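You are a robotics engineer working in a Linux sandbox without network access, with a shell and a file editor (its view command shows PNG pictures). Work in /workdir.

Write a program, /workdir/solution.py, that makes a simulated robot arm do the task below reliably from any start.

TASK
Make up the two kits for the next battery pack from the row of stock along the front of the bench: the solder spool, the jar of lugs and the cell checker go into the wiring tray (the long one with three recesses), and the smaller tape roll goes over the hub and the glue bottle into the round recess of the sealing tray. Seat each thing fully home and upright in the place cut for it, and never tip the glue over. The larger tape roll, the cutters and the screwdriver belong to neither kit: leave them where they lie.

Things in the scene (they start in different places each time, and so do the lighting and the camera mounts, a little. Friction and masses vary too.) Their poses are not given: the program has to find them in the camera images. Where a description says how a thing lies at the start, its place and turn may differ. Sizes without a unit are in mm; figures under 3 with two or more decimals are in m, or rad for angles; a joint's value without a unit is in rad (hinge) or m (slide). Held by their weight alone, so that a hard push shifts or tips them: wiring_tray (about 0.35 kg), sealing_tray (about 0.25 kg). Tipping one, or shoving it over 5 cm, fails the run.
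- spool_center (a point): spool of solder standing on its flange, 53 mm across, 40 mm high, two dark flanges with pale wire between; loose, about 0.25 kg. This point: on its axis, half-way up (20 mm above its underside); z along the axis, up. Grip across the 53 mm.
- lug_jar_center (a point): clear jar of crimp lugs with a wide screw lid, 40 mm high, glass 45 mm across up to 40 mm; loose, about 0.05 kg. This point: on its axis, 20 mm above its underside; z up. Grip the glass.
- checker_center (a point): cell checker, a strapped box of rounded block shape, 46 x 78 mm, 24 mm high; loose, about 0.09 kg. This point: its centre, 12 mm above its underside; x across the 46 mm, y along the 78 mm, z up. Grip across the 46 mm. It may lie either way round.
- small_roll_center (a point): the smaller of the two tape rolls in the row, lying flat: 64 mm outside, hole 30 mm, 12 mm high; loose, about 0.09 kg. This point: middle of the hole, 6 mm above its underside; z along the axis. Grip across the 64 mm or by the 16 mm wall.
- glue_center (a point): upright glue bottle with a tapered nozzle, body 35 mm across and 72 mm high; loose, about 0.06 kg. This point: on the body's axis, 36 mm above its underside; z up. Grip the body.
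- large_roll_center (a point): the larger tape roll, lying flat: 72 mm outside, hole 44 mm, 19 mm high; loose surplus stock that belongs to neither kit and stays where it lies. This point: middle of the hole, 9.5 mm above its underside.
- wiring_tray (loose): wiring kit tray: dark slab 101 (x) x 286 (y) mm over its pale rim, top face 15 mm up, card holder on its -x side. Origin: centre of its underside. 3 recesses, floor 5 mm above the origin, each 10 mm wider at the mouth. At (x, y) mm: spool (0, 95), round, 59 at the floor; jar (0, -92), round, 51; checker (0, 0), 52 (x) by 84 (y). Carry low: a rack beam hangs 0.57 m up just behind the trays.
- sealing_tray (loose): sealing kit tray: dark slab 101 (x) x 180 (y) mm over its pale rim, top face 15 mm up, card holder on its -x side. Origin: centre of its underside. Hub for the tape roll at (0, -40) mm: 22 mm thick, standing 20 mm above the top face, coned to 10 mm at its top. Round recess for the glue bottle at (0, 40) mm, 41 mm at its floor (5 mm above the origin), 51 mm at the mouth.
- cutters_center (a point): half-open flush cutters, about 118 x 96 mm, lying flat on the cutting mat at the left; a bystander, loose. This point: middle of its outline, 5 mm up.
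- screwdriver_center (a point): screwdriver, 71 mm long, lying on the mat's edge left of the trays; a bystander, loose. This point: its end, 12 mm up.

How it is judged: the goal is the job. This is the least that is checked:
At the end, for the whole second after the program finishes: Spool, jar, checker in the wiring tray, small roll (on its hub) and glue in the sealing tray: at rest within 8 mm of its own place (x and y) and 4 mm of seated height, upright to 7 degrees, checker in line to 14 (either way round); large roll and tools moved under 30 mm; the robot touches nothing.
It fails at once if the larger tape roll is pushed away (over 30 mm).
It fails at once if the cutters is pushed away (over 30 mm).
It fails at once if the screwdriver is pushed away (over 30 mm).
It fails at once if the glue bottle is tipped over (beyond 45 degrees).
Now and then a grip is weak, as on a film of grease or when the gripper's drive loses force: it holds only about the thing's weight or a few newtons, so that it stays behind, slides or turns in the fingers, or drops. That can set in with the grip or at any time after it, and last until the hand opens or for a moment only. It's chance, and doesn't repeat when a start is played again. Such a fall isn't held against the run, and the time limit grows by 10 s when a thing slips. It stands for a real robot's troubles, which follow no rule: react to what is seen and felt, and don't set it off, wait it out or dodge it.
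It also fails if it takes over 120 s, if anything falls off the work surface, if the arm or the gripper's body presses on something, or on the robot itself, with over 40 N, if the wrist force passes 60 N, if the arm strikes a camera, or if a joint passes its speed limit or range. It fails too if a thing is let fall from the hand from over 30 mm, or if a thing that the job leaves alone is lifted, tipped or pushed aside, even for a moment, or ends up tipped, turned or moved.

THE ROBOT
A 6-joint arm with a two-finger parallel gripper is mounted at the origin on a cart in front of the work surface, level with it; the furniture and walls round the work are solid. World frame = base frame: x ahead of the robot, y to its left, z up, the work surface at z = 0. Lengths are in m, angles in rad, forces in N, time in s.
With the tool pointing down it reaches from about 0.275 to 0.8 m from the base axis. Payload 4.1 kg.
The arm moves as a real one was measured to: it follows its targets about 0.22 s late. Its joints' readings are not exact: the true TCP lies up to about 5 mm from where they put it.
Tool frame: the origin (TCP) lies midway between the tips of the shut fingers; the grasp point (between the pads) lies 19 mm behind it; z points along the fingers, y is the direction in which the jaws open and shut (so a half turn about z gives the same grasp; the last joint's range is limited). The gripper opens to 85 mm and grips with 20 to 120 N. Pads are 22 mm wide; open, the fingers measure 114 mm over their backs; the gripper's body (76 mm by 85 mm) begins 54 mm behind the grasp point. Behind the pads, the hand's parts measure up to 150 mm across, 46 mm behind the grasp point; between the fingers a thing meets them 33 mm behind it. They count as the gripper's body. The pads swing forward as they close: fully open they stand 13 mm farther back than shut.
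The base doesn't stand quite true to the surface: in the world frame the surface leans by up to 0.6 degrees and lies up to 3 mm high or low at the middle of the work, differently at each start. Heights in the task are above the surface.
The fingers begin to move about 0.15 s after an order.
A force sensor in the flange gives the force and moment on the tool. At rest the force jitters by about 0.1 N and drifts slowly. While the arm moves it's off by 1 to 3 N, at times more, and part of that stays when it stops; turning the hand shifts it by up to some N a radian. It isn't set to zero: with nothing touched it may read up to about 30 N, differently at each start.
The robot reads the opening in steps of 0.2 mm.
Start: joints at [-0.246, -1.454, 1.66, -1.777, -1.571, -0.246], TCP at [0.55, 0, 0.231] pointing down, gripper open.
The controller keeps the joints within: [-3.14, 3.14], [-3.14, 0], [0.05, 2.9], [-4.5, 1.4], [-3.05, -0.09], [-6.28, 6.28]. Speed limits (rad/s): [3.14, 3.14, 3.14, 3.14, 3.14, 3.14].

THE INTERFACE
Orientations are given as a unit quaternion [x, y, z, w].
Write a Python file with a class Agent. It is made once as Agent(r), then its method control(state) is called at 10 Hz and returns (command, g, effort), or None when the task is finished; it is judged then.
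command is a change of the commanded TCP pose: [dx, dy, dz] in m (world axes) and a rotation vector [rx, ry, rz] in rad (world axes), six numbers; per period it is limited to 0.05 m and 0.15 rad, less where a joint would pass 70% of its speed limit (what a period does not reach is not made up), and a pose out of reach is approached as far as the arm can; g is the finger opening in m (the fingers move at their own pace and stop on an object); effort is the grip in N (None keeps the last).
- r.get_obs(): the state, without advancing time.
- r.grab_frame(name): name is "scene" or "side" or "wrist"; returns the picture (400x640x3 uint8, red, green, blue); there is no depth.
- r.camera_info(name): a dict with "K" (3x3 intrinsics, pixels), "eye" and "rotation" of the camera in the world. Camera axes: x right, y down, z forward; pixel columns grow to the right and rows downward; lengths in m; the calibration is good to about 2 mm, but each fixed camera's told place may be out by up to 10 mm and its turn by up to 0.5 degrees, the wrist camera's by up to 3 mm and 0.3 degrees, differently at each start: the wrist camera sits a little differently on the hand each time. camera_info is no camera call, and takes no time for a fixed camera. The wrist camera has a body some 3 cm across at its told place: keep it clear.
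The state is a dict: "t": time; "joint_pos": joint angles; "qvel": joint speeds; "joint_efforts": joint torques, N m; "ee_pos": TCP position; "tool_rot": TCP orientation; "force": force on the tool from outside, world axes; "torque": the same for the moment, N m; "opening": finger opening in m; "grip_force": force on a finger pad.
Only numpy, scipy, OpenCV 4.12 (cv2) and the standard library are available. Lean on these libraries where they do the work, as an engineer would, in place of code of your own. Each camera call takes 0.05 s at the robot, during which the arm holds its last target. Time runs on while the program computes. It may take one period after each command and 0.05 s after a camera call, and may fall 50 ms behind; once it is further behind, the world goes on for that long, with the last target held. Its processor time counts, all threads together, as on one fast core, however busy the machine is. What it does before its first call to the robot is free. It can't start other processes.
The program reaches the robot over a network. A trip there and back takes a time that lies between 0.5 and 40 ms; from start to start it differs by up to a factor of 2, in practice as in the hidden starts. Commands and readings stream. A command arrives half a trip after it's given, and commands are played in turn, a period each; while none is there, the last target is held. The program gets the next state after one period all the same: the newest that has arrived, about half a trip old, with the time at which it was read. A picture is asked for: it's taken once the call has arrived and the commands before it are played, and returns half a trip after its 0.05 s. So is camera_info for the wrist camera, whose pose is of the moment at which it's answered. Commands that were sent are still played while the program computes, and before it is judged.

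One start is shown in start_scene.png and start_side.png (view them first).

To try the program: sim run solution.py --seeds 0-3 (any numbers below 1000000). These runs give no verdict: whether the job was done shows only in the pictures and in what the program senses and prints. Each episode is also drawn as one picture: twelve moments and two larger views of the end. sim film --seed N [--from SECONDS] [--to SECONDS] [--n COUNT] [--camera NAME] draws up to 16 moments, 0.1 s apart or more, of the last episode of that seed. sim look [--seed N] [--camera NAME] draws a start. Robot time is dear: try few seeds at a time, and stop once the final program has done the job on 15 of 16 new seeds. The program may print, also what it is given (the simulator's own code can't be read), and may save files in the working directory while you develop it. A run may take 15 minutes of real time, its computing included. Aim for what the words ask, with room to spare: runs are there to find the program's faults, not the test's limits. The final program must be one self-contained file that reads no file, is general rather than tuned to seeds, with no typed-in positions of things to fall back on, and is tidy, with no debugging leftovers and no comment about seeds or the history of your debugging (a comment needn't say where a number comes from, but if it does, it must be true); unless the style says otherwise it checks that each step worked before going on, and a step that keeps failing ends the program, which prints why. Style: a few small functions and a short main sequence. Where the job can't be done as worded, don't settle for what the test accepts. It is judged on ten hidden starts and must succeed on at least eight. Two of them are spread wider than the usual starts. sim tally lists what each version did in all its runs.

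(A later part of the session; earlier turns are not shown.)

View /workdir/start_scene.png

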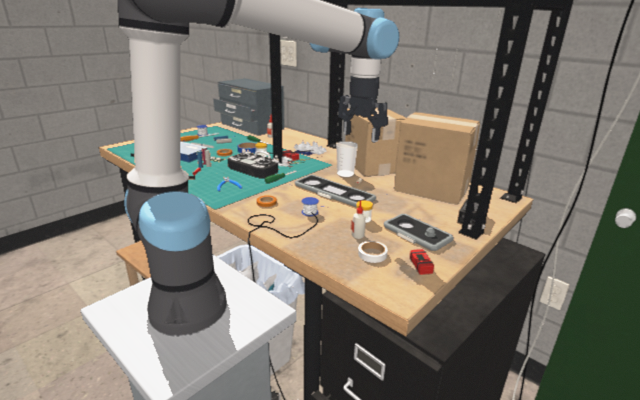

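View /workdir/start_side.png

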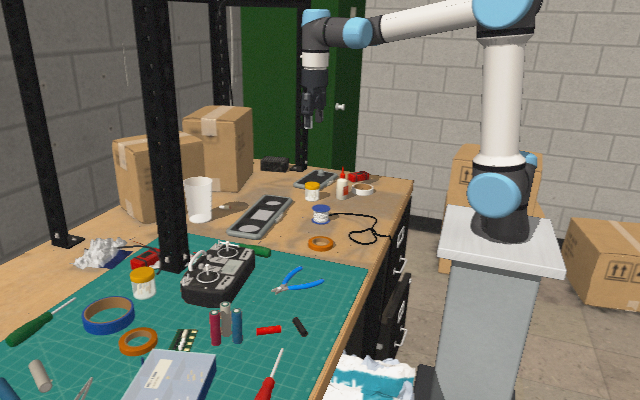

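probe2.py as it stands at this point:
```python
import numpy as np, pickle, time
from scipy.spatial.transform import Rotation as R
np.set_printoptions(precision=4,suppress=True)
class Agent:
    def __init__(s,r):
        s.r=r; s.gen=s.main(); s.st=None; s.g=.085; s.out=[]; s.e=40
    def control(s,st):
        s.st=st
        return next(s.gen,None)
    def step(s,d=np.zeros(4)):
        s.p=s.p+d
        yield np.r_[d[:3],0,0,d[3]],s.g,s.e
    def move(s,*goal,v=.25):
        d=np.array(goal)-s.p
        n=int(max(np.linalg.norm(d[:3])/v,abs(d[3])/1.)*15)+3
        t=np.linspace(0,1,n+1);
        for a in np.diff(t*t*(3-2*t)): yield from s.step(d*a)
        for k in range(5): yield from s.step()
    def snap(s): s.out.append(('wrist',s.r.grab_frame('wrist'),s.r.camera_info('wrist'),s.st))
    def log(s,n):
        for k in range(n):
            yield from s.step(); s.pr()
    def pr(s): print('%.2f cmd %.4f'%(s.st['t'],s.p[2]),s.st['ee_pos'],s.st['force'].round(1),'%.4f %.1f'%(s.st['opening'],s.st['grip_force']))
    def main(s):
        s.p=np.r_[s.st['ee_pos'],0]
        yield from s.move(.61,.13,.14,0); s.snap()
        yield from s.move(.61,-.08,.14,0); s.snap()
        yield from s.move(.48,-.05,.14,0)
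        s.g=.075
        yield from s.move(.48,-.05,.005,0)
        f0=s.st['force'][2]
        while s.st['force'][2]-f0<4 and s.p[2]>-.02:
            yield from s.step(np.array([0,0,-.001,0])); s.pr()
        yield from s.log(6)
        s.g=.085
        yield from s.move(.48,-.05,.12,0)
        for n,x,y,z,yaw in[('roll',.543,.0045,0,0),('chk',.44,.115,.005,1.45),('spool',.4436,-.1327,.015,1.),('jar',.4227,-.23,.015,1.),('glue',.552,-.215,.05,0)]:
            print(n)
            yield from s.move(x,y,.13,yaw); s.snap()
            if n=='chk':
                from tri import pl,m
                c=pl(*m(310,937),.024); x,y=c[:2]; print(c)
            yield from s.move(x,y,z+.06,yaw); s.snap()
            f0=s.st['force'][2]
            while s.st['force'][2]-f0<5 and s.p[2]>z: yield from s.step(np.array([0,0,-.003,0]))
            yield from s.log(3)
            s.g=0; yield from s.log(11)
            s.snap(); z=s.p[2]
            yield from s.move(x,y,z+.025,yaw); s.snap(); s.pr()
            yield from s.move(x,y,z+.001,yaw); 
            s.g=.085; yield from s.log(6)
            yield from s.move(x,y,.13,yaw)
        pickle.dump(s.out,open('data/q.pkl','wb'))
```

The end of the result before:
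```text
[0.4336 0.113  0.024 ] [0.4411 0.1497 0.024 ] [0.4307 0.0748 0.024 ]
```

```bash
cd /workdir; sed -i "/if n=='chk'/,+2d; s/('chk',.44,.115,.005,1.45)/('chk',.4345,.113,.005,1.45)/" probe2.py; sim run probe2.py --seeds 0; python3 - <<'E'
import pickle,cv2,numpy as np
o=pickle.load(open('data/q.pkl','rb'))
ims=[x[1][:,:,::-1] for x in o]; ims=ims[2:]+ims[:2]+[ims[0]*0]*2
cv2.imwrite('m.png',np.vstack([np.hstack(ims[i:i+4]) for i in range(0,24,4)]))
E
```

View /workdir/m.png

```text
seed 0: stopped at 8.79 s: the force at the wrist passed 60 N (8.79 s)
  peaks (forces smoothed over 0.04 s; joint_speed as a share of its limit): {'wrist_N': 60.07, 'joint_speed': 0.16}
  printed:
    7.36 cmd 0.0040 [ 0.48   -0.05    0.0051] [  5.2   9.9 -16.2] 0.0750 0.0
    7.46 cmd 0.0030 [ 0.48   -0.05    0.0048] [  5.1   9.9 -16.1] 0.0750 0.0
    7.56 cmd 0.0020 [ 0.48   -0.05    0.0042] [  5.6  10.2 -16. ] 0.0750 0.0
    7.66 cmd 0.0010 [ 0.48   -0.05    0.0034] [  5.6  10.2 -16.2] 0.0750 0.0
    7.76 cmd -0.0000 [ 0.48   -0.05    0.0024] [  5.6  10.5 -16.2] 0.0750 0.0
    7.86 cmd -0.0010 [ 0.48   -0.05    0.0015] [  5.8  10.  -15.7] 0.0750 0.0
    7.96 cmd -0.0020 [ 0.48   -0.05    0.0005] [  5.2   9.9 -16. ] 0.0750 0.0
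    8.06 cmd -0.0030 [ 0.48   -0.05   -0.0005] [  5.6  10.1 -16.1] 0.0750 0.0
    8.16 cmd -0.0040 [ 0.48   -0.05   -0.0015] [  5.2  10.  -15.9] 0.0750 0.0
    8.26 cmd -0.0050 [ 0.48   -0.05   -0.0025] [  5.3   9.7 -15.7] 0.0750 0.0
    8.36 cmd -0.0060 [ 0.48   -0.05   -0.0035] [  4.8   9.1 -15.5] 0.0750 0.0
    8.46 cmd -0.0070 [ 0.48   -0.05   -0.0045] [  4.8   9.8 -15.5] 0.0750 0.0
    8.56 cmd -0.0080 [ 0.4801 -0.05   -0.0054] [-0.8 10.9 -0.9] 0.0750 7.4
    8.66 cmd -0.0080 [ 0.4803 -0.05   -0.0057] [-13.2  11.9  23.5] 0.0750 19.8
    8.76 cmd -0.0080 [ 0.4804 -0.05   -0.0059] [-20.8  13.3  39.1] 0.0750 27.5
seed 0 drawn, picture: /workdir/pics/film_2_0.png
1 run
Traceback (most recent call last):
  File "<stdin>", line 2, in <module>
FileNotFoundError: [Errno 2] No such file or directory: 'data/q.pkl'
```

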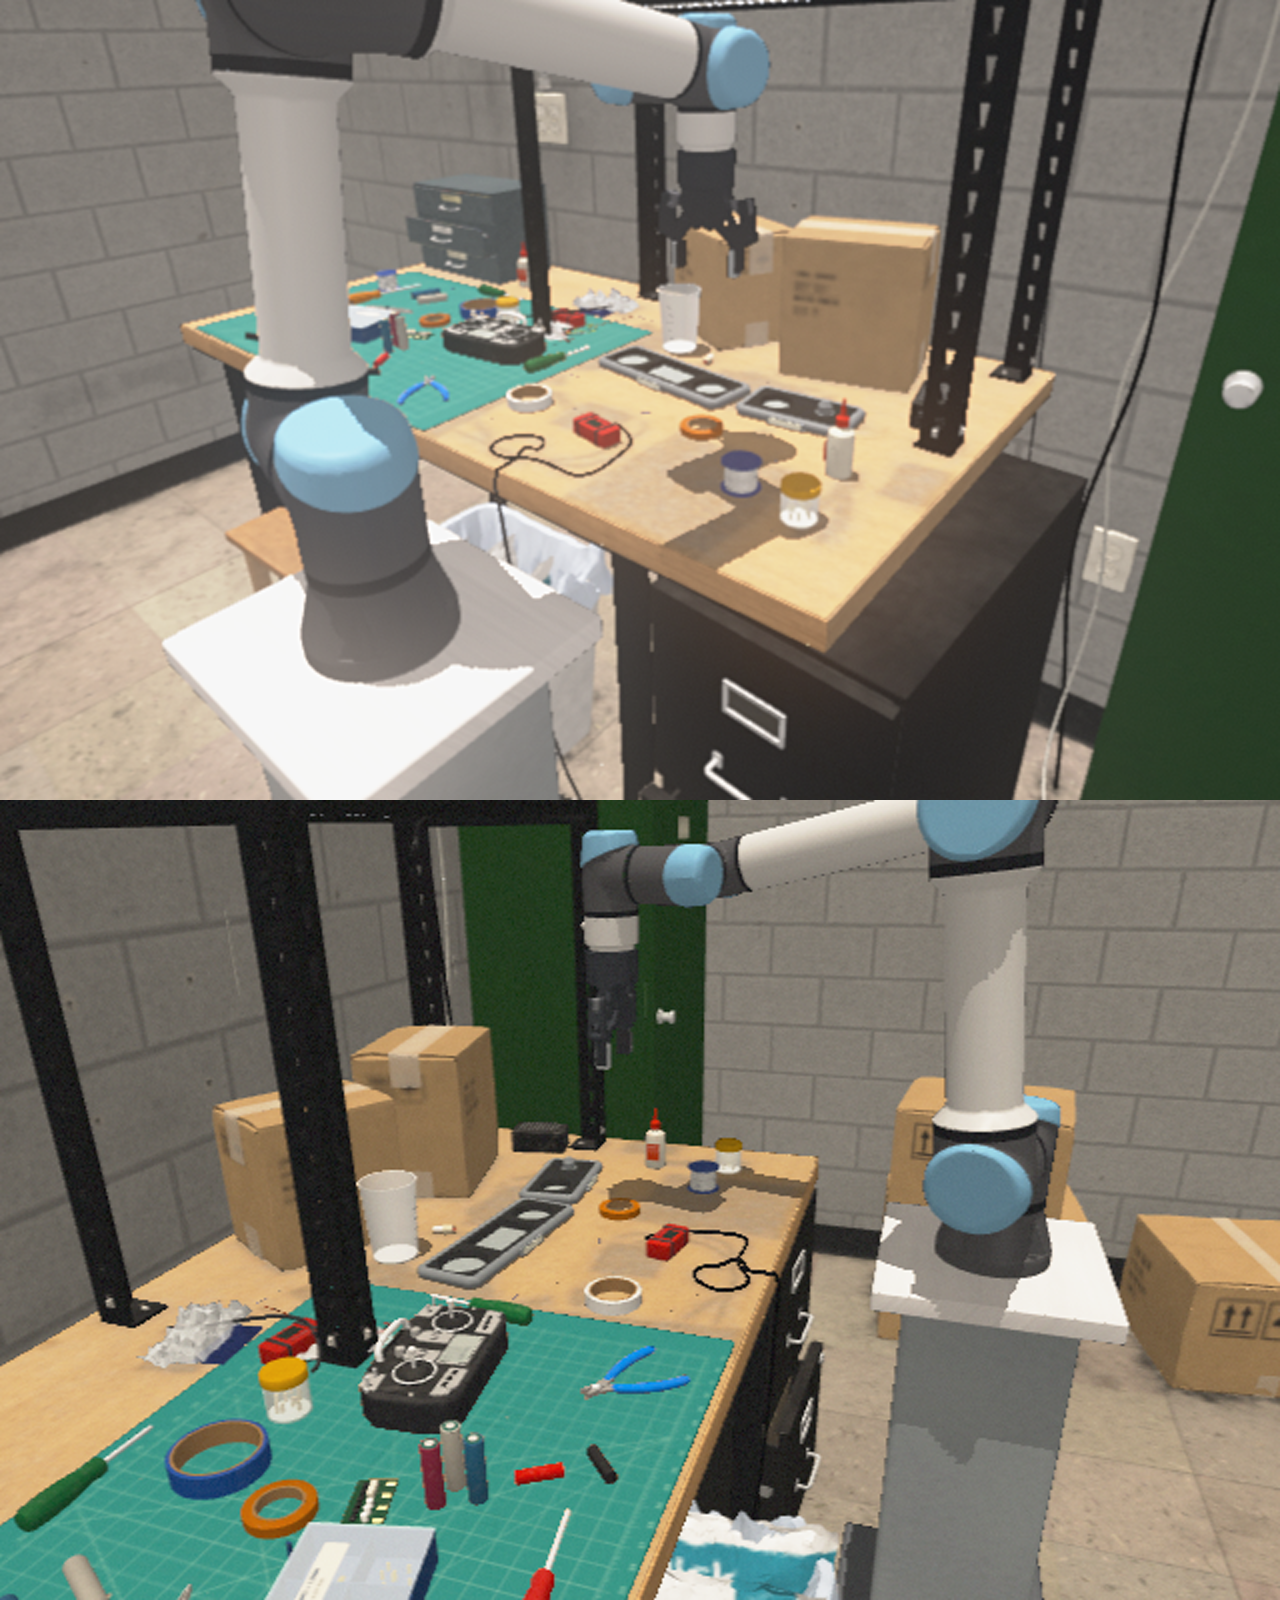

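```bash
cd /workdir; python3 - <<'E'
s=open('probe2.py').read()
s=s.replace("s.move(.48,-.05,.005,0)","s.move(.48,-.05,-.002,0)").replace("np.array([0,0,-.001,0])); s.pr()","np.array([0,0,-.0006,0])); s.pr()\n        yield from s.step(np.array([0,0,.004,0])); s.pr()")
s=s.replace("('roll',.543,.0045,0,0)","('roll',.543,.0045,0.001,0)").replace(".113,.005",".113,.013").replace("-.1327,.015","-.1327,.017").replace("-.23,.015","-.23,.017").replace("-.215,.05,","-.215,.055,")
s=s.replace("s.st))\n    def log","s.st)); \n    def log").replace("yield from s.move(x,y,.13,yaw)\n","yield from s.move(x,y,.13,yaw); pickle.dump(s.out,open('data/q.pkl','wb'))\n").replace("yield from s.log(3)\n","yield from s.log(4)\n")
open('probe2.py','w').write(s)
E
sim run probe2.py --seeds 0; python3 - <<'E'
import pickle,cv2,numpy as np
o=pickle.load(open('data/q.pkl','rb'))
ims=[x[1][:,:,::-1] for x in o]; ims=ims[2:]+ims[:2]+[ims[0]*0]*22
cv2.imwrite('m.png',np.vstack([np.hstack(ims[i:i+4]) for i in range(0,24,4)]))
E
```

View /workdir/m.png

```text
seed 0: ran (65.9 s)
  peaks (forces smoothed over 0.04 s; joint_speed as a share of its limit): {'wrist_N': 22.98, 'joint_speed': 0.32}
  printed:
    7.36 cmd -0.0026 [ 0.48   -0.05   -0.0019] [  5.2   9.9 -16.2] 0.0750 0.0
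    7.46 cmd -0.0032 [ 0.48   -0.05   -0.0021] [  5.1   9.9 -16.1] 0.0750 0.0
    7.56 cmd -0.0038 [ 0.48   -0.05   -0.0025] [  5.6  10.1 -16. ] 0.0750 0.0
    7.66 cmd -0.0044 [ 0.48  -0.05  -0.003] [  5.6  10.2 -16.2] 0.0750 0.0
    7.76 cmd -0.0050 [ 0.48   -0.05   -0.0035] [  5.7  10.5 -16.3] 0.0750 0.0
    7.86 cmd -0.0056 [ 0.48   -0.05   -0.0041] [  5.8  10.1 -15.9] 0.0750 0.0
    7.96 cmd -0.0062 [ 0.48   -0.05   -0.0047] [  5.3  10.  -16.1] 0.0750 0.0
    8.06 cmd -0.0068 [ 0.48   -0.05   -0.0053] [ 3.5 10.6 -9.9] 0.0750 3.1
    8.16 cmd -0.0028 [ 0.4801 -0.05   -0.0055] [-4.1 11.4  5.4] 0.0750 10.7
    8.26 cmd -0.0028 [ 0.48   -0.05   -0.0052] [  4.5   9.9 -15.3] 0.0750 0.4
    8.36 cmd -0.0028 [ 0.48   -0.05   -0.0042] [  5.    9.2 -15.7] 0.0750 0.0
    8.46 cmd -0.0028 [ 0.48   -0.05   -0.0034] [  4.9   9.9 -15.8] 0.0750 0.0
    8.56 cmd -0.0028 [ 0.48  -0.05  -0.003] [  5.2  10.  -15.9] 0.0750 0.0
    8.66 cmd -0.0028 [ 0.48   -0.05   -0.0029] [  5.    9.7 -16.3] 0.0750 0.0
    8.76 cmd -0.0028 [ 0.48   -0.05   -0.0028] [  5.2   9.9 -16.1] 0.0750 0.0
    roll
    15.12 cmd 0.0010 [0.543  0.0045 0.0055] [  4.2  10.  -15.6] 0.0850 0.0
    15.22 cmd 0.0010 [0.543  0.0045 0.0031] [  4.9   9.7 -15.6] 0.0850 0.0
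    15.32 cmd 0.0010 [0.543  0.0045 0.0019] [  4.9   9.6 -16. ] 0.0850 0.0
    15.43 cmd 0.0010 [0.543  0.0045 0.0014] [  5.1   9.4 -15.9] 0.0850 0.0
    15.53 cmd 0.0010 [0.543  0.0045 0.0012] [  4.6   9.4 -16.2] 0.0850 0.0
    15.62 cmd 0.0010 [0.543  0.0045 0.0011] [  5.2   9.5 -16.2] 0.0845 0.0
    15.72 cmd 0.0010 [0.543  0.0045 0.001 ] [  5.1   9.4 -16.1] 0.0718 0.0
    15.82 cmd 0.0010 [0.5434 0.0044 0.0015] [  3.5   9.8 -10.1] 0.0617 41.8
    15.93 cmd 0.0010 [0.5434 0.0044 0.0015] [ 4.   9.7 -9.9] 0.0617 42.1
    16.02 cmd 0.0010 [0.5434 0.0044 0.0015] [ 4.1  9.5 -9.7] 0.0617 42.1
    16.12 cmd 0.0010 [0.5434 0.0044 0.0015] [ 4.2  9.7 -9.9] 0.0617 42.1
    16.23 cmd 0.0010 [0.5434 0.0044 0.0015] [ 4.   9.7 -9.8] 0.0617 42.1
    16.32 cmd 0.0010 [0.5434 0.0044 0.0015] [ 3.8  9.6 -9.6] 0.0617 42.1
    16.43 cmd 0.0010 [0.5434 0.0044 0.0015] [ 4.   9.8 -9.6] 0.0617 42.1
    16.52 cmd 0.0010 [0.5434 0.0044 0.0015] [ 3.9  9.8 -9.6] 0.0617 42.1
    17.56 cmd 0.0260 [0.543  0.0045 0.0257] [  4.5   8.7 -18.3] 0.0615 43.6
    18.70 cmd 0.0020 [0.5429 0.0045 0.002 ] [  5.2   9.5 -16.6] 0.0615 43.6
    18.80 cmd 0.0020 [0.5429 0.0045 0.002 ] [  4.9   9.7 -16.7] 0.0622 26.3
    18.90 cmd 0.0020 [0.543  0.0045 0.002 ] [  5.2   9.4 -15.8] 0.0755 0.0
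    19.00 cmd 0.0020 [0.543  0.0045 0.002 ] [  5.1   9.2 -15.7] 0.0850 0.0
    19.10 cmd 0.0020 [0.543  0.0045 0.002 ] [  5.3   9.4 -15.7] 0.0850 0.0
    19.20 cmd 0.0020 [0.543  0.0045 0.002 ] [  5.3   9.3 -15.7] 0.0850 0.0
    chk
    27.07 cmd 0.0130 [0.4345 0.113  0.0175] [ -6.6   2.5 -16.4] 0.0850 0.0
    27.17 cmd 0.0130 [0.4345 0.113  0.0151] [ -7.2   2.6 -16. ] 0.0850 0.0
    27.27 cmd 0.0130 [0.4345 0.113  0.0139] [ -6.8   2.8 -16.1] 0.0850 0.0
    27.37 cmd 0.0130 [0.4345 0.113  0.0134] [ -6.8   2.5 -16.4] 0.0850 0.0
    27.47 cmd 0.0130 [0.4345 0.113  0.0131] [ -6.9   2.7 -15.9] 0.0850 0.0
    27.57 cmd 0.0130 [0.4345 0.113  0.0131] [ -6.8   2.6 -15.8] 0.0845 0.0
    27.67 cmd 0.0130 [0.4345 0.113  0.013 ] [ -7.1   2.7 -16. ] 0.0718 0.0
    27.77 cmd 0.0130 [0.4345 0.113  0.013 ] [ -6.8   2.8 -16. ] 0.0573 0.0
    27.87 cmd 0.0130 [0.4345 0.113  0.013 ] [ -7.1   2.6 -15.9] 0.0423 0.0
    27.97 cmd 0.0130 [0.4348 0.113  0.0133] [ -7.5   2.5 -11.9] 0.0350 40.9
    28.07 cmd 0.0130 [0.4348 0.113  0.0133] [ -7.3   2.5 -11.8] 0.0350 40.9
    28.17 cmd 0.0130 [0.4348 0.113  0.0133] [ -7.3   2.7 -11.6] 0.0350 40.9
    28.27 cmd 0.0130 [0.4348 0.113  0.0133] [ -7.4   2.8 -11.9] 0.0350 40.9
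    28.37 cmd 0.0130 [0.4348 0.113  0.0133] [ -7.6   2.6 -11.7] 0.0350 40.9
    28.47 cmd 0.0130 [0.4348 0.113  0.0133] [ -7.3   2.7 -11.6] 0.0350 40.9
    29.50 cmd 0.0380 [0.4345 0.113  0.0377] [ -7.2   2.7 -17.3] 0.0350 40.4
    30.63 cmd 0.0140 [0.4345 0.113  0.0141] [ -6.9   2.2 -16.6] 0.0350 40.4
    30.73 cmd 0.0140 [0.4345 0.113  0.014 ] [ -6.9   2.4 -16.3] 0.0355 22.5
    30.83 cmd 0.0140 [0.4345 0.113  0.014 ] [ -6.6   2.5 -15.5] 0.0495 0.0
    30.93 cmd 0.0140 [0.4345 0.113  0.014 ] [ -6.7   2.4 -15.6] 0.0643 0.0
    31.03 cmd 0.0140 [0.4345 0.113  0.014 ] [ -6.9   2.3 -15.6] 0.0780 0.0
    31.13 cmd 0.0140 [0.4345 0.113  0.014 ] [ -6.9   2.3 -15.5] 0.0850 0.0
    spool
    38.21 cmd 0.0170 [ 0.4436 -0.1327  0.0215] [ -4.    5.8 -15.5] 0.0850 0.0
    38.31 cmd 0.0170 [ 0.4436 -0.1327  0.0191] [ -4.    6.6 -16.4] 0.0850 0.0
    38.41 cmd 0.0170 [ 0.4436 -0.1327  0.0179] [ -4.2   6.3 -15.5] 0.0850 0.0
    38.51 cmd 0.0170 [ 0.4436 -0.1327  0.0174] [ -4.5   6.5 -15.7] 0.0850 0.0
    38.61 cmd 0.0170 [ 0.4436 -0.1327  0.0171] [ -4.5   6.7 -15.9] 0.0850 0.0
    38.71 cmd 0.0170 [ 0.4436 -0.1327  0.0171] [ -4.4   7.  -15.9] 0.0845 0.0
    38.81 cmd 0.0170 [ 0.4436 -0.1327  0.017 ] [ -4.5   6.8 -15.9] 0.0718 0.0
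    38.91 cmd 0.0170 [ 0.4436 -0.1327  0.017 ] [ -4.4   6.7 -16. ] 0.0573 0.0
    39.01 cmd 0.0170 [ 0.4439 -0.1328  0.0173] [-5.5  7.4 -9.1] 0.0518 41.0
    39.11 cmd 0.0170 [ 0.4439 -0.1328  0.0173] [-5.6  7.8 -9.2] 0.0518 41.0
    39.21 cmd 0.0170 [ 0.4439 -0.1328  0.0173] [-5.6  7.6 -9. ] 0.0518 41.0
    39.31 cmd 0.0170 [ 0.4439 -0.1328  0.0173] [-5.5  7.7 -9. ] 0.0518 41.0
    39.41 cmd 0.0170 [ 0.4438 -0.1328  0.0173] [ -4.3   7.1 -13.4] 0.0518 40.5
    39.51 cmd 0.0170 [ 0.4438 -0.1328  0.0172] [ -4.3   6.9 -14.3] 0.0522 19.8
    39.61 cmd 0.0170 [ 0.4438 -0.1328  0.0171] [ -4.2   7.  -14.2] 0.0522 19.5
    40.64 cmd 0.0420 [ 0.4435 -0.1326  0.0416] [ -4.8   7.4 -18.4] 0.0518 42.3
    41.77 cmd 0.0180 [ 0.4435 -0.1326  0.018 ] [ -5.1   7.2 -18.4] 0.0518 42.3
    41.88 cmd 0.0180 [ 0.4435 -0.1326  0.0179] [ -5.1   7.4 -18.1] 0.0522 21.3
    41.98 cmd 0.0180 [ 0.4436 -0.1327  0.018 ] [ -4.7   7.  -16.2] 0.0660 0.0
    42.08 cmd 0.0180 [ 0.4436 -0.1327  0.018 ] [ -5.    7.2 -16.2] 0.0795 0.0
    42.17 cmd 0.0180 [ 0.4436 -0.1327  0.018 ] [ -4.7   7.  -16. ] 0.0850 0.0
    42.27 cmd 0.0180 [ 0.4436 -0.1327  0.018 ] [ -4.9   7.  -16.1] 0.0850 0.0
    jar
    48.45 cmd 0.0170 [ 0.4227 -0.23    0.0215] [ -4.1   6.9 -16.1] 0.0850 0.0
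    48.55 cmd 0.0170 [ 0.4227 -0.23    0.0191] [ -5.3   6.4 -15.8] 0.0850 0.0
    48.65 cmd 0.0170 [ 0.4227 -0.23    0.0179] [ -4.8   6.6 -15.9] 0.0850 0.0
    48.75 cmd 0.0170 [ 0.4227 -0.23    0.0174] [ -4.4   7.2 -15.6] 0.0850 0.0
    48.85 cmd 0.0170 [ 0.4227 -0.23    0.0171] [ -4.6   7.2 -15.7] 0.0850 0.0
    48.95 cmd 0.0170 [ 0.4227 -0.23    0.0171] [ -4.2   7.2 -15.7] 0.0845 0.0
    49.05 cmd 0.0170 [ 0.4227 -0.23    0.017 ] [ -4.5   7.3 -15.7] 0.0718 0.0
    49.15 cmd 0.0170 [ 0.4227 -0.23    0.017 ] [ -4.6   7.1 -15.3] 0.0573 0.0
    49.25 cmd 0.0170 [ 0.4228 -0.2301  0.0172] [ -2.9   4.8 -10.7] 0.0438 41.1
    49.35 cmd 0.0170 [ 0.4229 -0.2302  0.0173] [ -4.3   6.8 -11.7] 0.0438 41.1
    49.45 cmd 0.0170 [ 0.4229 -0.2302  0.0173] [ -4.3   6.7 -11.4] 0.0438 41.1
    49.55 cmd 0.0170 [ 0.4229 -0.2302  0.0173] [ -4.2   6.7 -11.7] 0.0438 41.1
    49.65 cmd 0.0170 [ 0.4229 -0.2302  0.0173] [ -4.3   6.9 -11.6] 0.0438 41.1
    49.75 cmd 0.0170 [ 0.4229 -0.2302  0.0173] [ -4.2   6.5 -11.4] 0.0438 41.1
    49.85 cmd 0.0170 [ 0.4229 -0.2302  0.0173] [ -4.1   6.6 -11.5] 0.0438 41.1
    50.88 cmd 0.0420 [ 0.4227 -0.23    0.0417] [ -5.1   6.7 -17.2] 0.0438 40.7
    52.02 cmd 0.0180 [ 0.4227 -0.23    0.0181] [ -4.9   6.  -16.7] 0.0438 40.7
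    52.12 cmd 0.0180 [ 0.4227 -0.23    0.018 ] [ -5.1   6.1 -17. ] 0.0445 20.6
    52.22 cmd 0.0180 [ 0.4227 -0.23    0.018 ] [ -4.8   6.1 -16.5] 0.0583 0.0
    52.32 cmd 0.0180 [ 0.4227 -0.23    0.018 ] [ -5.    6.  -16.7] 0.0725 0.0
    52.42 cmd 0.0180 [ 0.4227 -0.23    0.018 ] [ -5.    6.  -16.3] 0.0845 0.0
    52.52 cmd 0.0180 [ 0.4227 -0.23    0.018 ] [ -4.8   6.2 -16.5] 0.0850 0.0
    glue
    59.28 cmd 0.0550 [ 0.552  -0.215   0.0595] [  4.9  10.4 -16. ] 0.0850 0.0
    59.38 cmd 0.0550 [ 0.552  -0.215   0.0571] [  5.6  10.6 -15.9] 0.0850 0.0
    59.48 cmd 0.0550 [ 0.552  -0.215   0.0559] [  5.4  10.1 -16.2] 0.0850 0.0
    59.58 cmd 0.0550 [ 0.552  -0.215   0.0554] [  5.4  10.1 -15.7] 0.0850 0.0
    59.68 cmd 0.0550 [ 0.552  -0.215   0.0551] [  5.4  10.3 -15.8] 0.0850 0.0
    59.78 cmd 0.0550 [ 0.552  -0.215   0.0551] [  5.4  10.2 -16.1] 0.0845 0.0
    59.88 cmd 0.0550 [ 0.552 -0.215  0.055] [  5.5  10.  -15.9] 0.0718 0.0
    59.98 cmd 0.0550 [ 0.552 -0.215  0.055] [  5.4  10.1 -15.9] 0.0573 0.0
    60.08 cmd 0.0550 [ 0.552 -0.215  0.055] [  5.6  10.  -15.9] 0.0423 0.0
    60.18 cmd 0.0550 [ 0.5522 -0.2151  0.0552] [  5.5  10.  -13.9] 0.0335 39.8
    60.28 cmd 0.0550 [ 0.5522 -0.2151  0.0552] [  5.7  10.  -13.4] 0.0335 39.8
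    60.38 cmd 0.0550 [ 0.5522 -0.2151  0.0552] [  5.3  10.1 -16.5] 0.0343 21.0
    60.48 cmd 0.0550 [ 0.552  -0.215   0.0551] [  5.4   9.9 -15.8] 0.0348 3.8
    60.58 cmd 0.0550 [ 0.552 -0.215  0.055] [  5.4   9.9 -15.8] 0.0348 3.5
    60.68 cmd 0.0550 [ 0.552 -0.215  0.055] [  5.6   9.7 -15.7] 0.0348 3.5
    61.73 cmd 0.0800 [ 0.5523 -0.2151  0.0802] [  5.   11.1 -12.2] 0.0018 3.5
    62.86 cmd 0.0560 [ 0.5524 -0.2152  0.0569] [ 2.5 11.4 -5.2] 0.0335 40.2
    62.96 cmd 0.0560 [ 0.5524 -0.2152  0.0569] [  5.3   9.4 -14.5] 0.0340 21.0
    63.06 cmd 0.0560 [ 0.552  -0.215   0.0561] [  4.5   9.9 -15.3] 0.0480 0.0
    63.16 cmd 0.0560 [ 0.552 -0.215  0.056] [  5.    9.7 -15.1] 0.0628 0.0
    63.26 cmd 0.0560 [ 0.552 -0.215  0.056] [  4.9   9.7 -15.5] 0.0765 0.0
    63.36 cmd 0.0560 [ 0.552 -0.215  0.056] [  5.    9.7 -15.4] 0.0850 0.0
seed 0 drawn, picture: /workdir/pics/film_3_0.png
1 run
```

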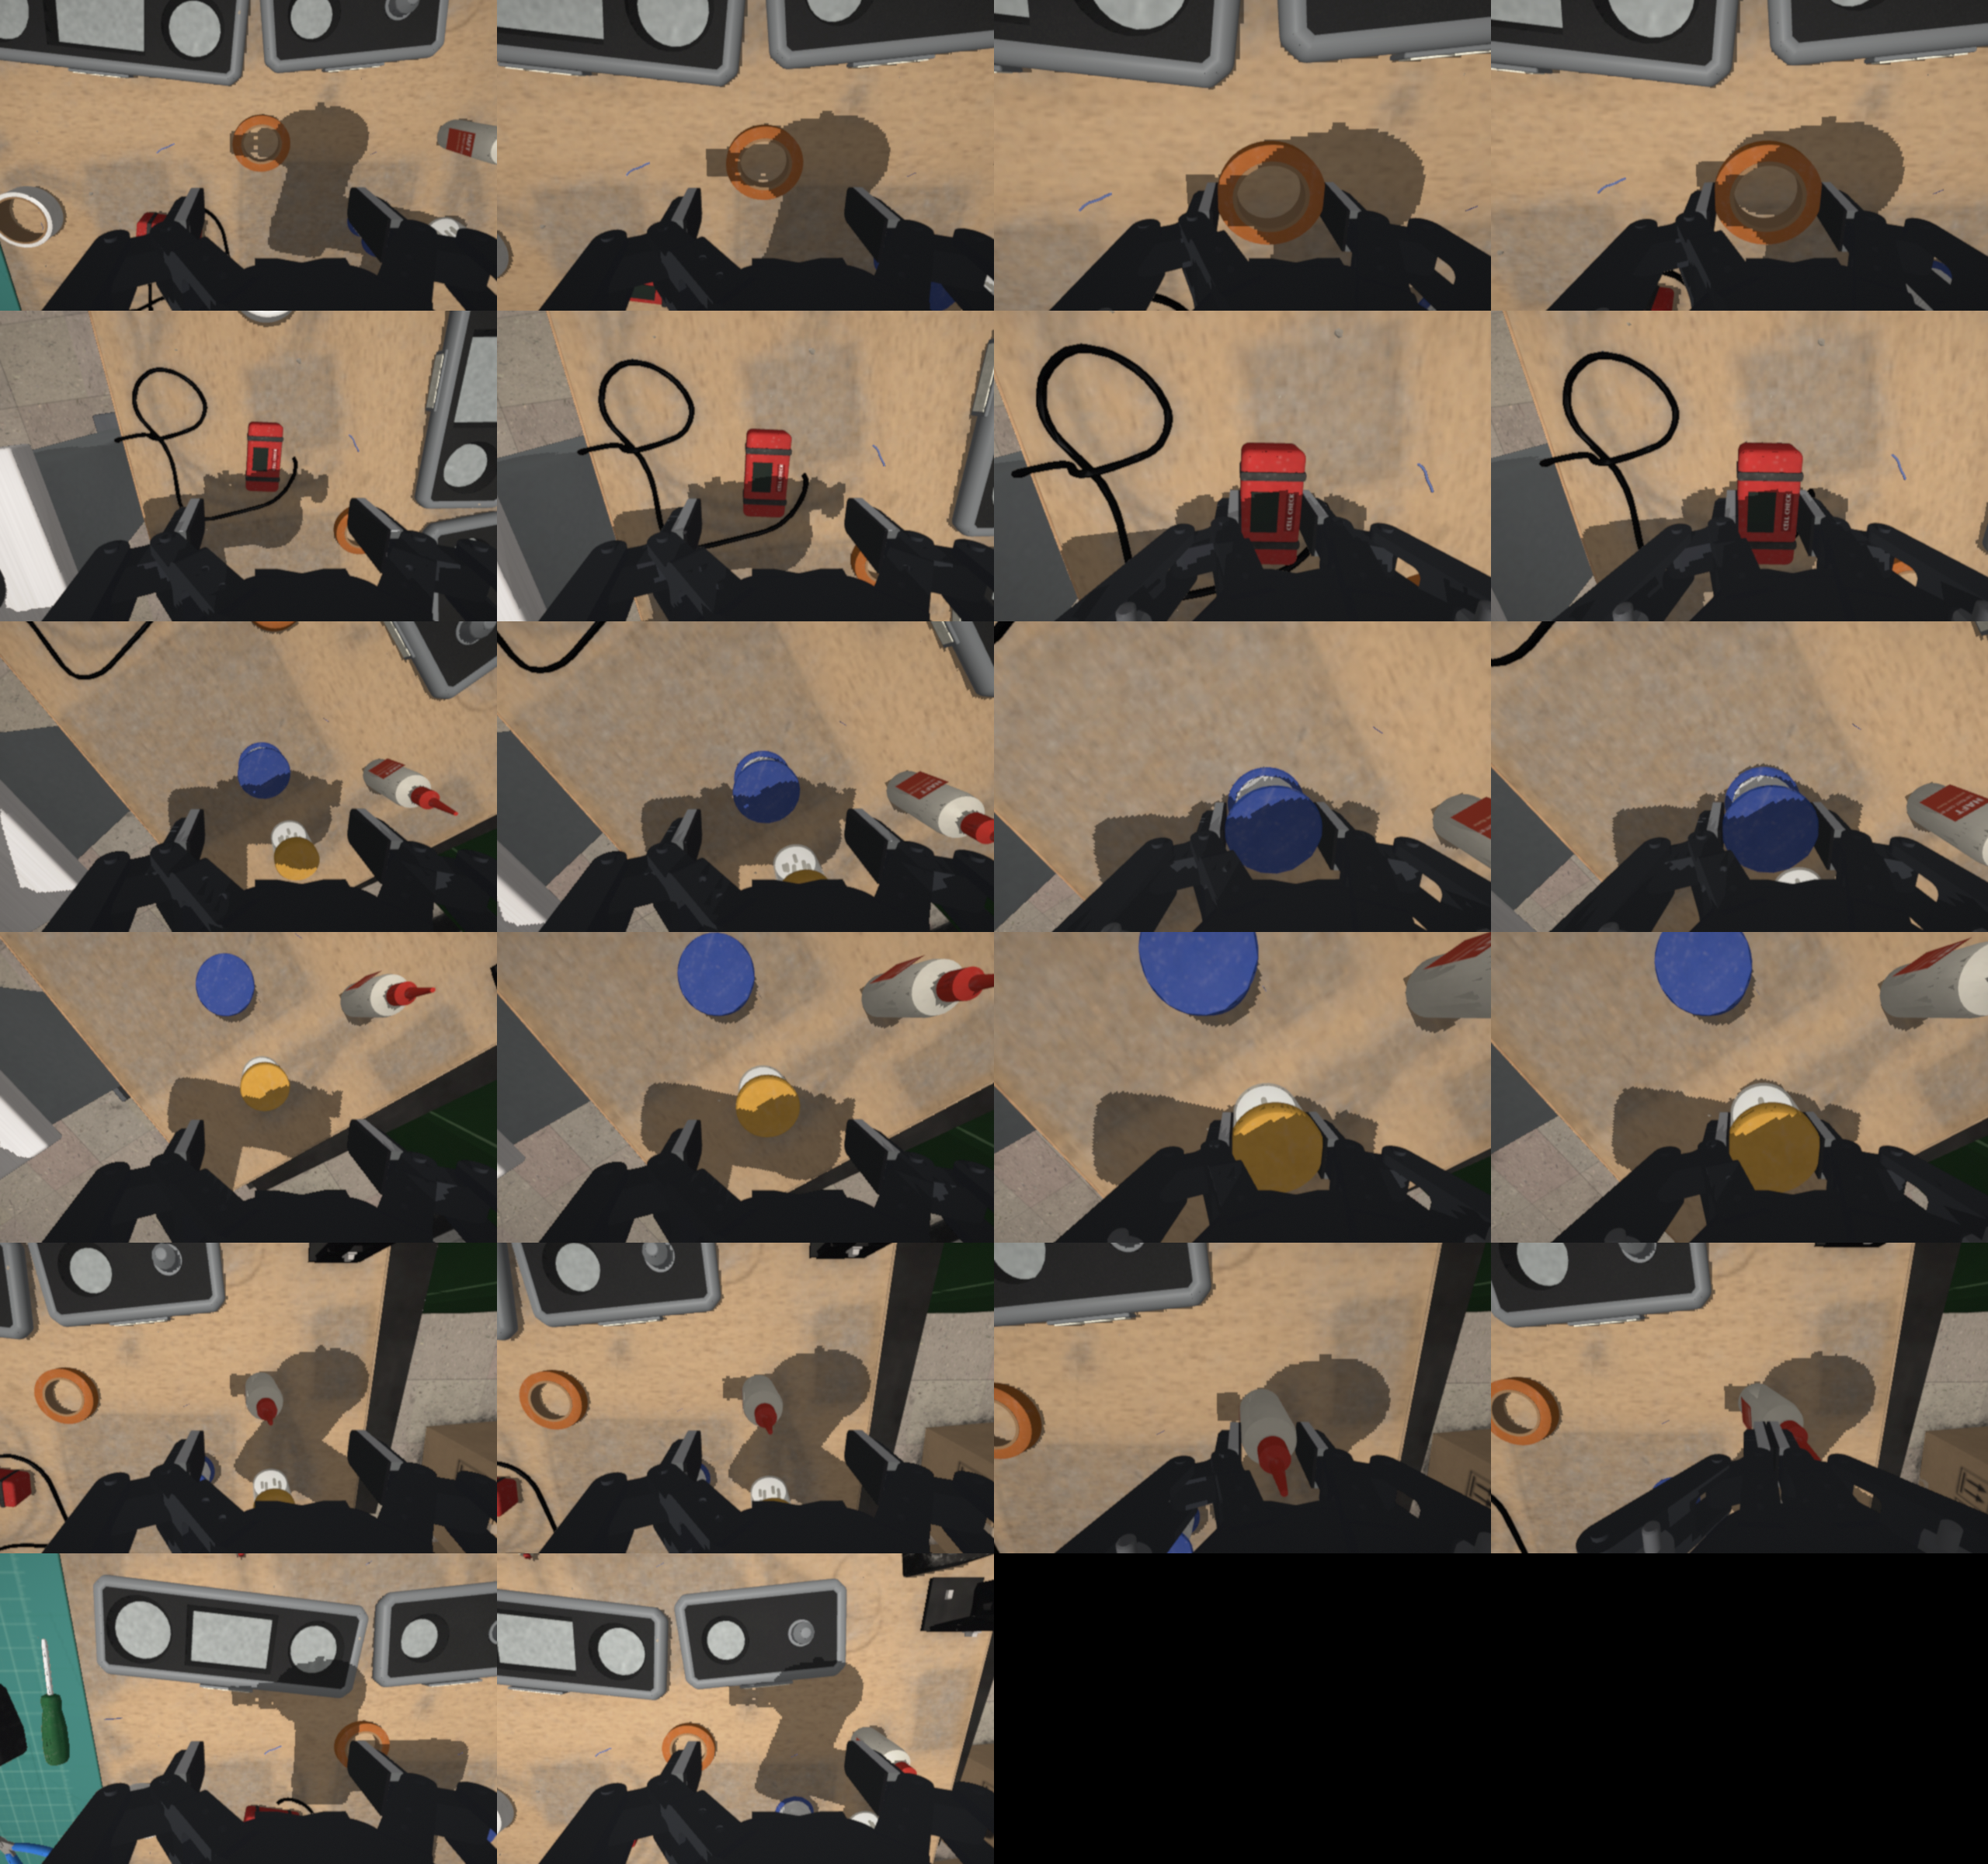

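```bash
cd /workdir; sim film --seed 0 --from 60.6 --to 63.6 --n 12 --camera wrist; python3 - <<'E'
import pickle,cv2,numpy as np
from scipy.spatial.transform import Rotation as R
o=pickle.load(open('data/q.pkl','rb')); p=pickle.load(open(__import__('glob').glob('data/p*.pkl')[0],'rb'))
def ortho(v,c,z,half=.06,res=.00025):
    i=v[2]; Rm=R.from_quat(i['rotation']).as_matrix()
    A=np.array([[0,-res,c[0]+half],[-res,0,c[1]+half],[0,0,z]])-np.outer(i['eye'],[0,0,1])
    n=int(2*half/res)
    im=cv2.warpPerspective(v[1],i['K']@Rm.T@A,(n,n),flags=cv2.WARP_INVERSE_MAP|cv2.INTER_CUBIC)[:,:,::-1].copy()
    for k in range(0,n,40):
        for j in range(0,n,40): cv2.circle(im,(k,j),1,(0,255,0),-1)
    return im
t=.003
ims=[ortho(o[7],(.4345,.113),.024+t),ortho(o[8],(.4345,.113),.024+t),ortho(p[5],(.4345,.113),.024+t),ortho(p[3],(.4345,.113),.024+t),
ortho(o[3],(.543,.0045),.012+t),ortho(o[11],(.4436,-.1327),.04+t),ortho(o[15],(.4227,-.23),.048+t),ortho(o[19],(.552,-.215),.072+t),
ortho(o[1],(.672,-.043),.005+t),ortho(o[1],(.68,-.122),.015+t),ortho(o[0],(.67,.16),.005+t),ortho(o[0],(.68,.26),.015+t)]
cv2.imwrite('m.png',np.vstack([np.hstack(ims[i:i+4]) for i in range(0,12,4)]))
E
```

View /workdir/m.png

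```text
picture: /workdir/pics/part_0_0.png
```

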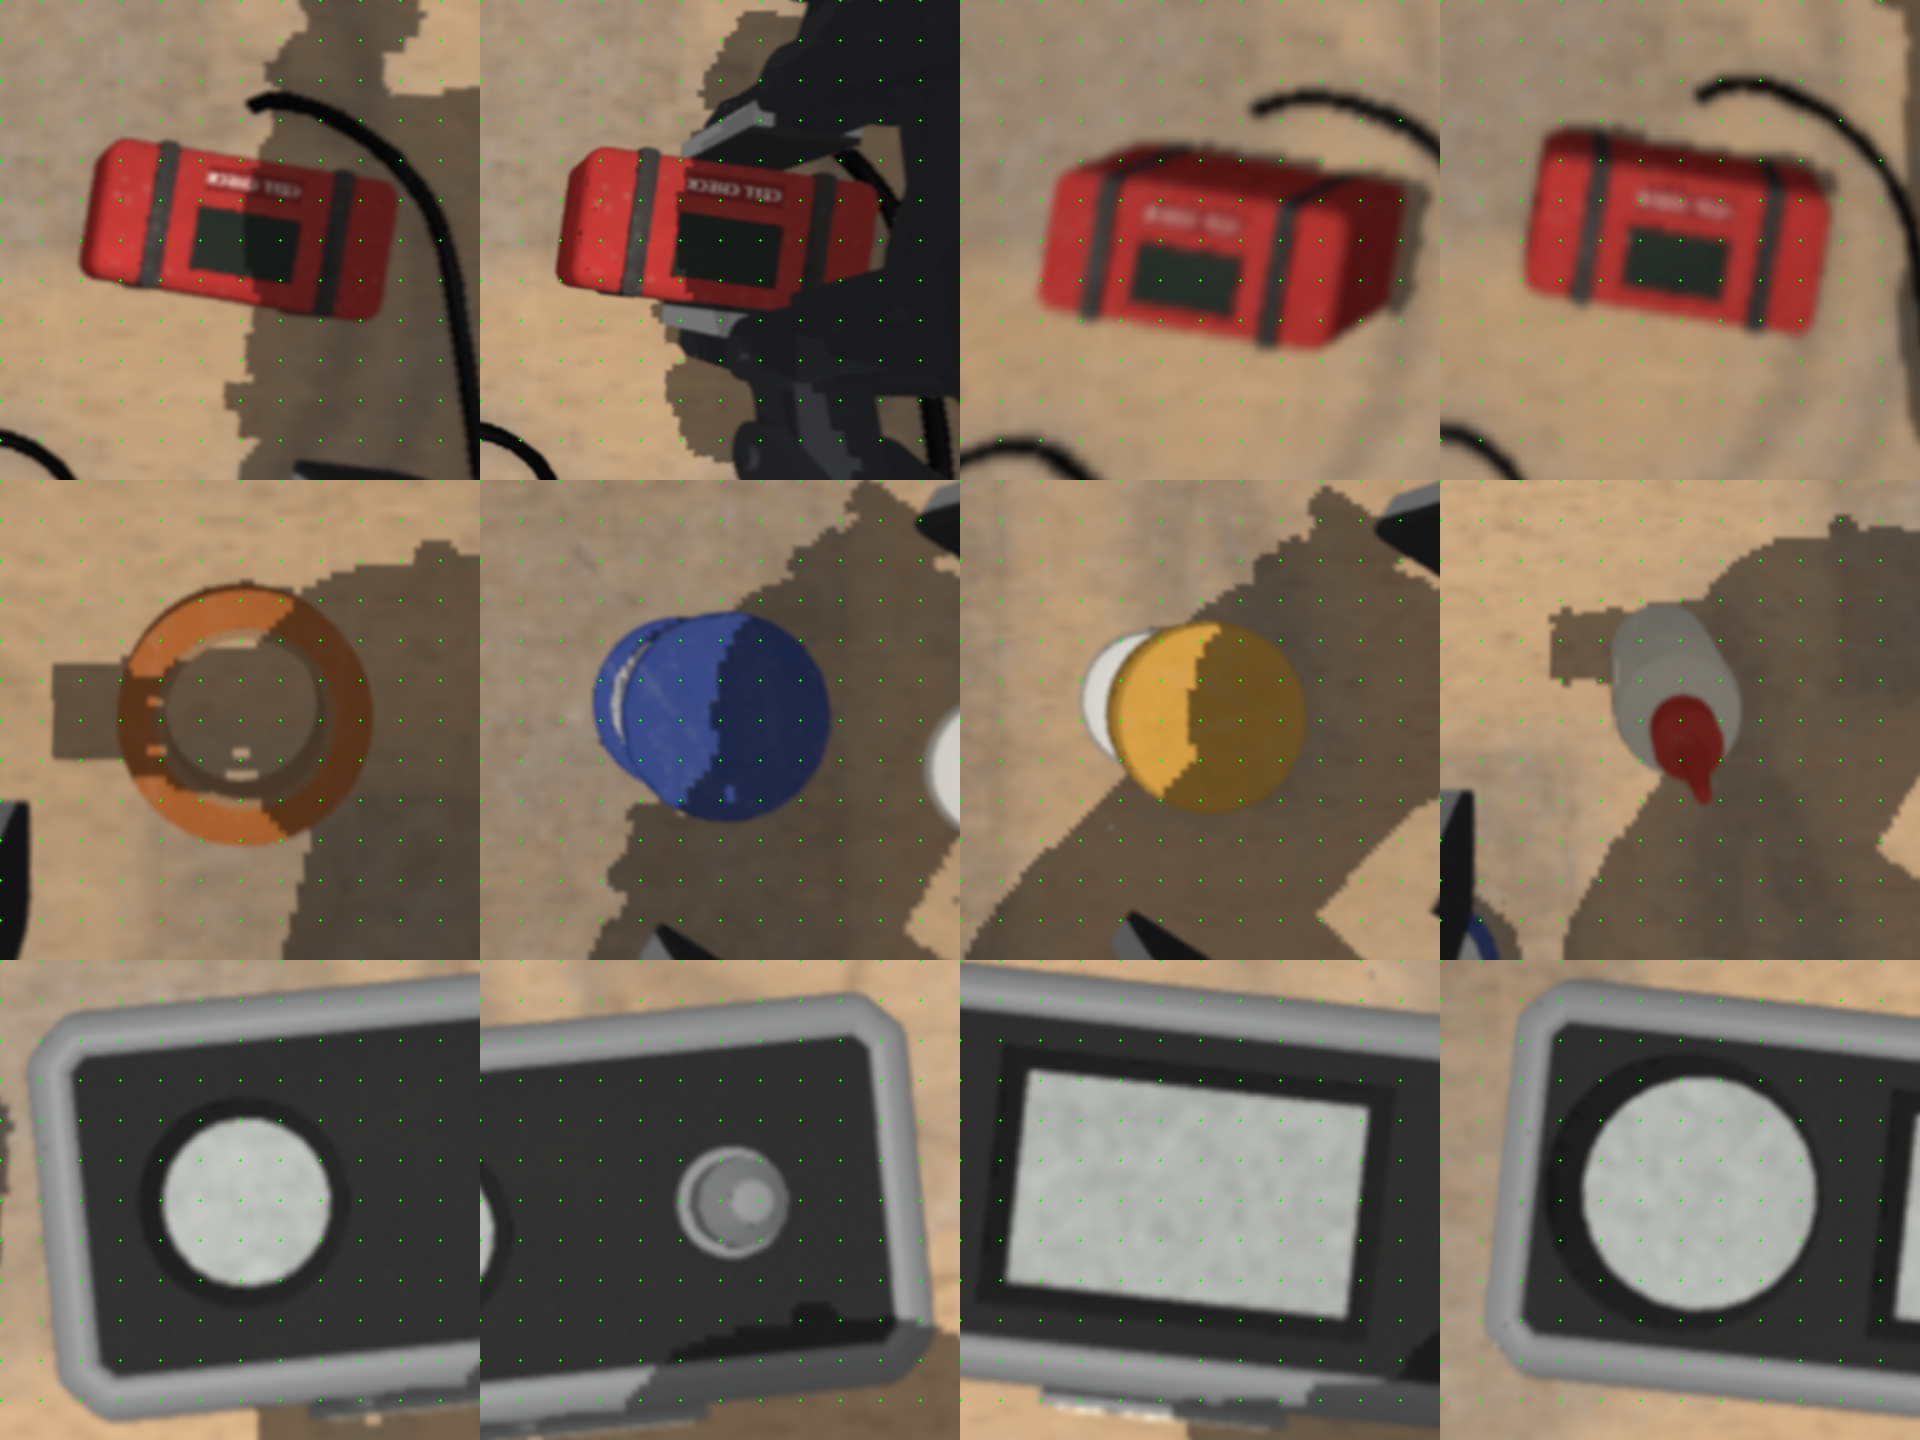

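View /workdir/pics/part_0_0.png

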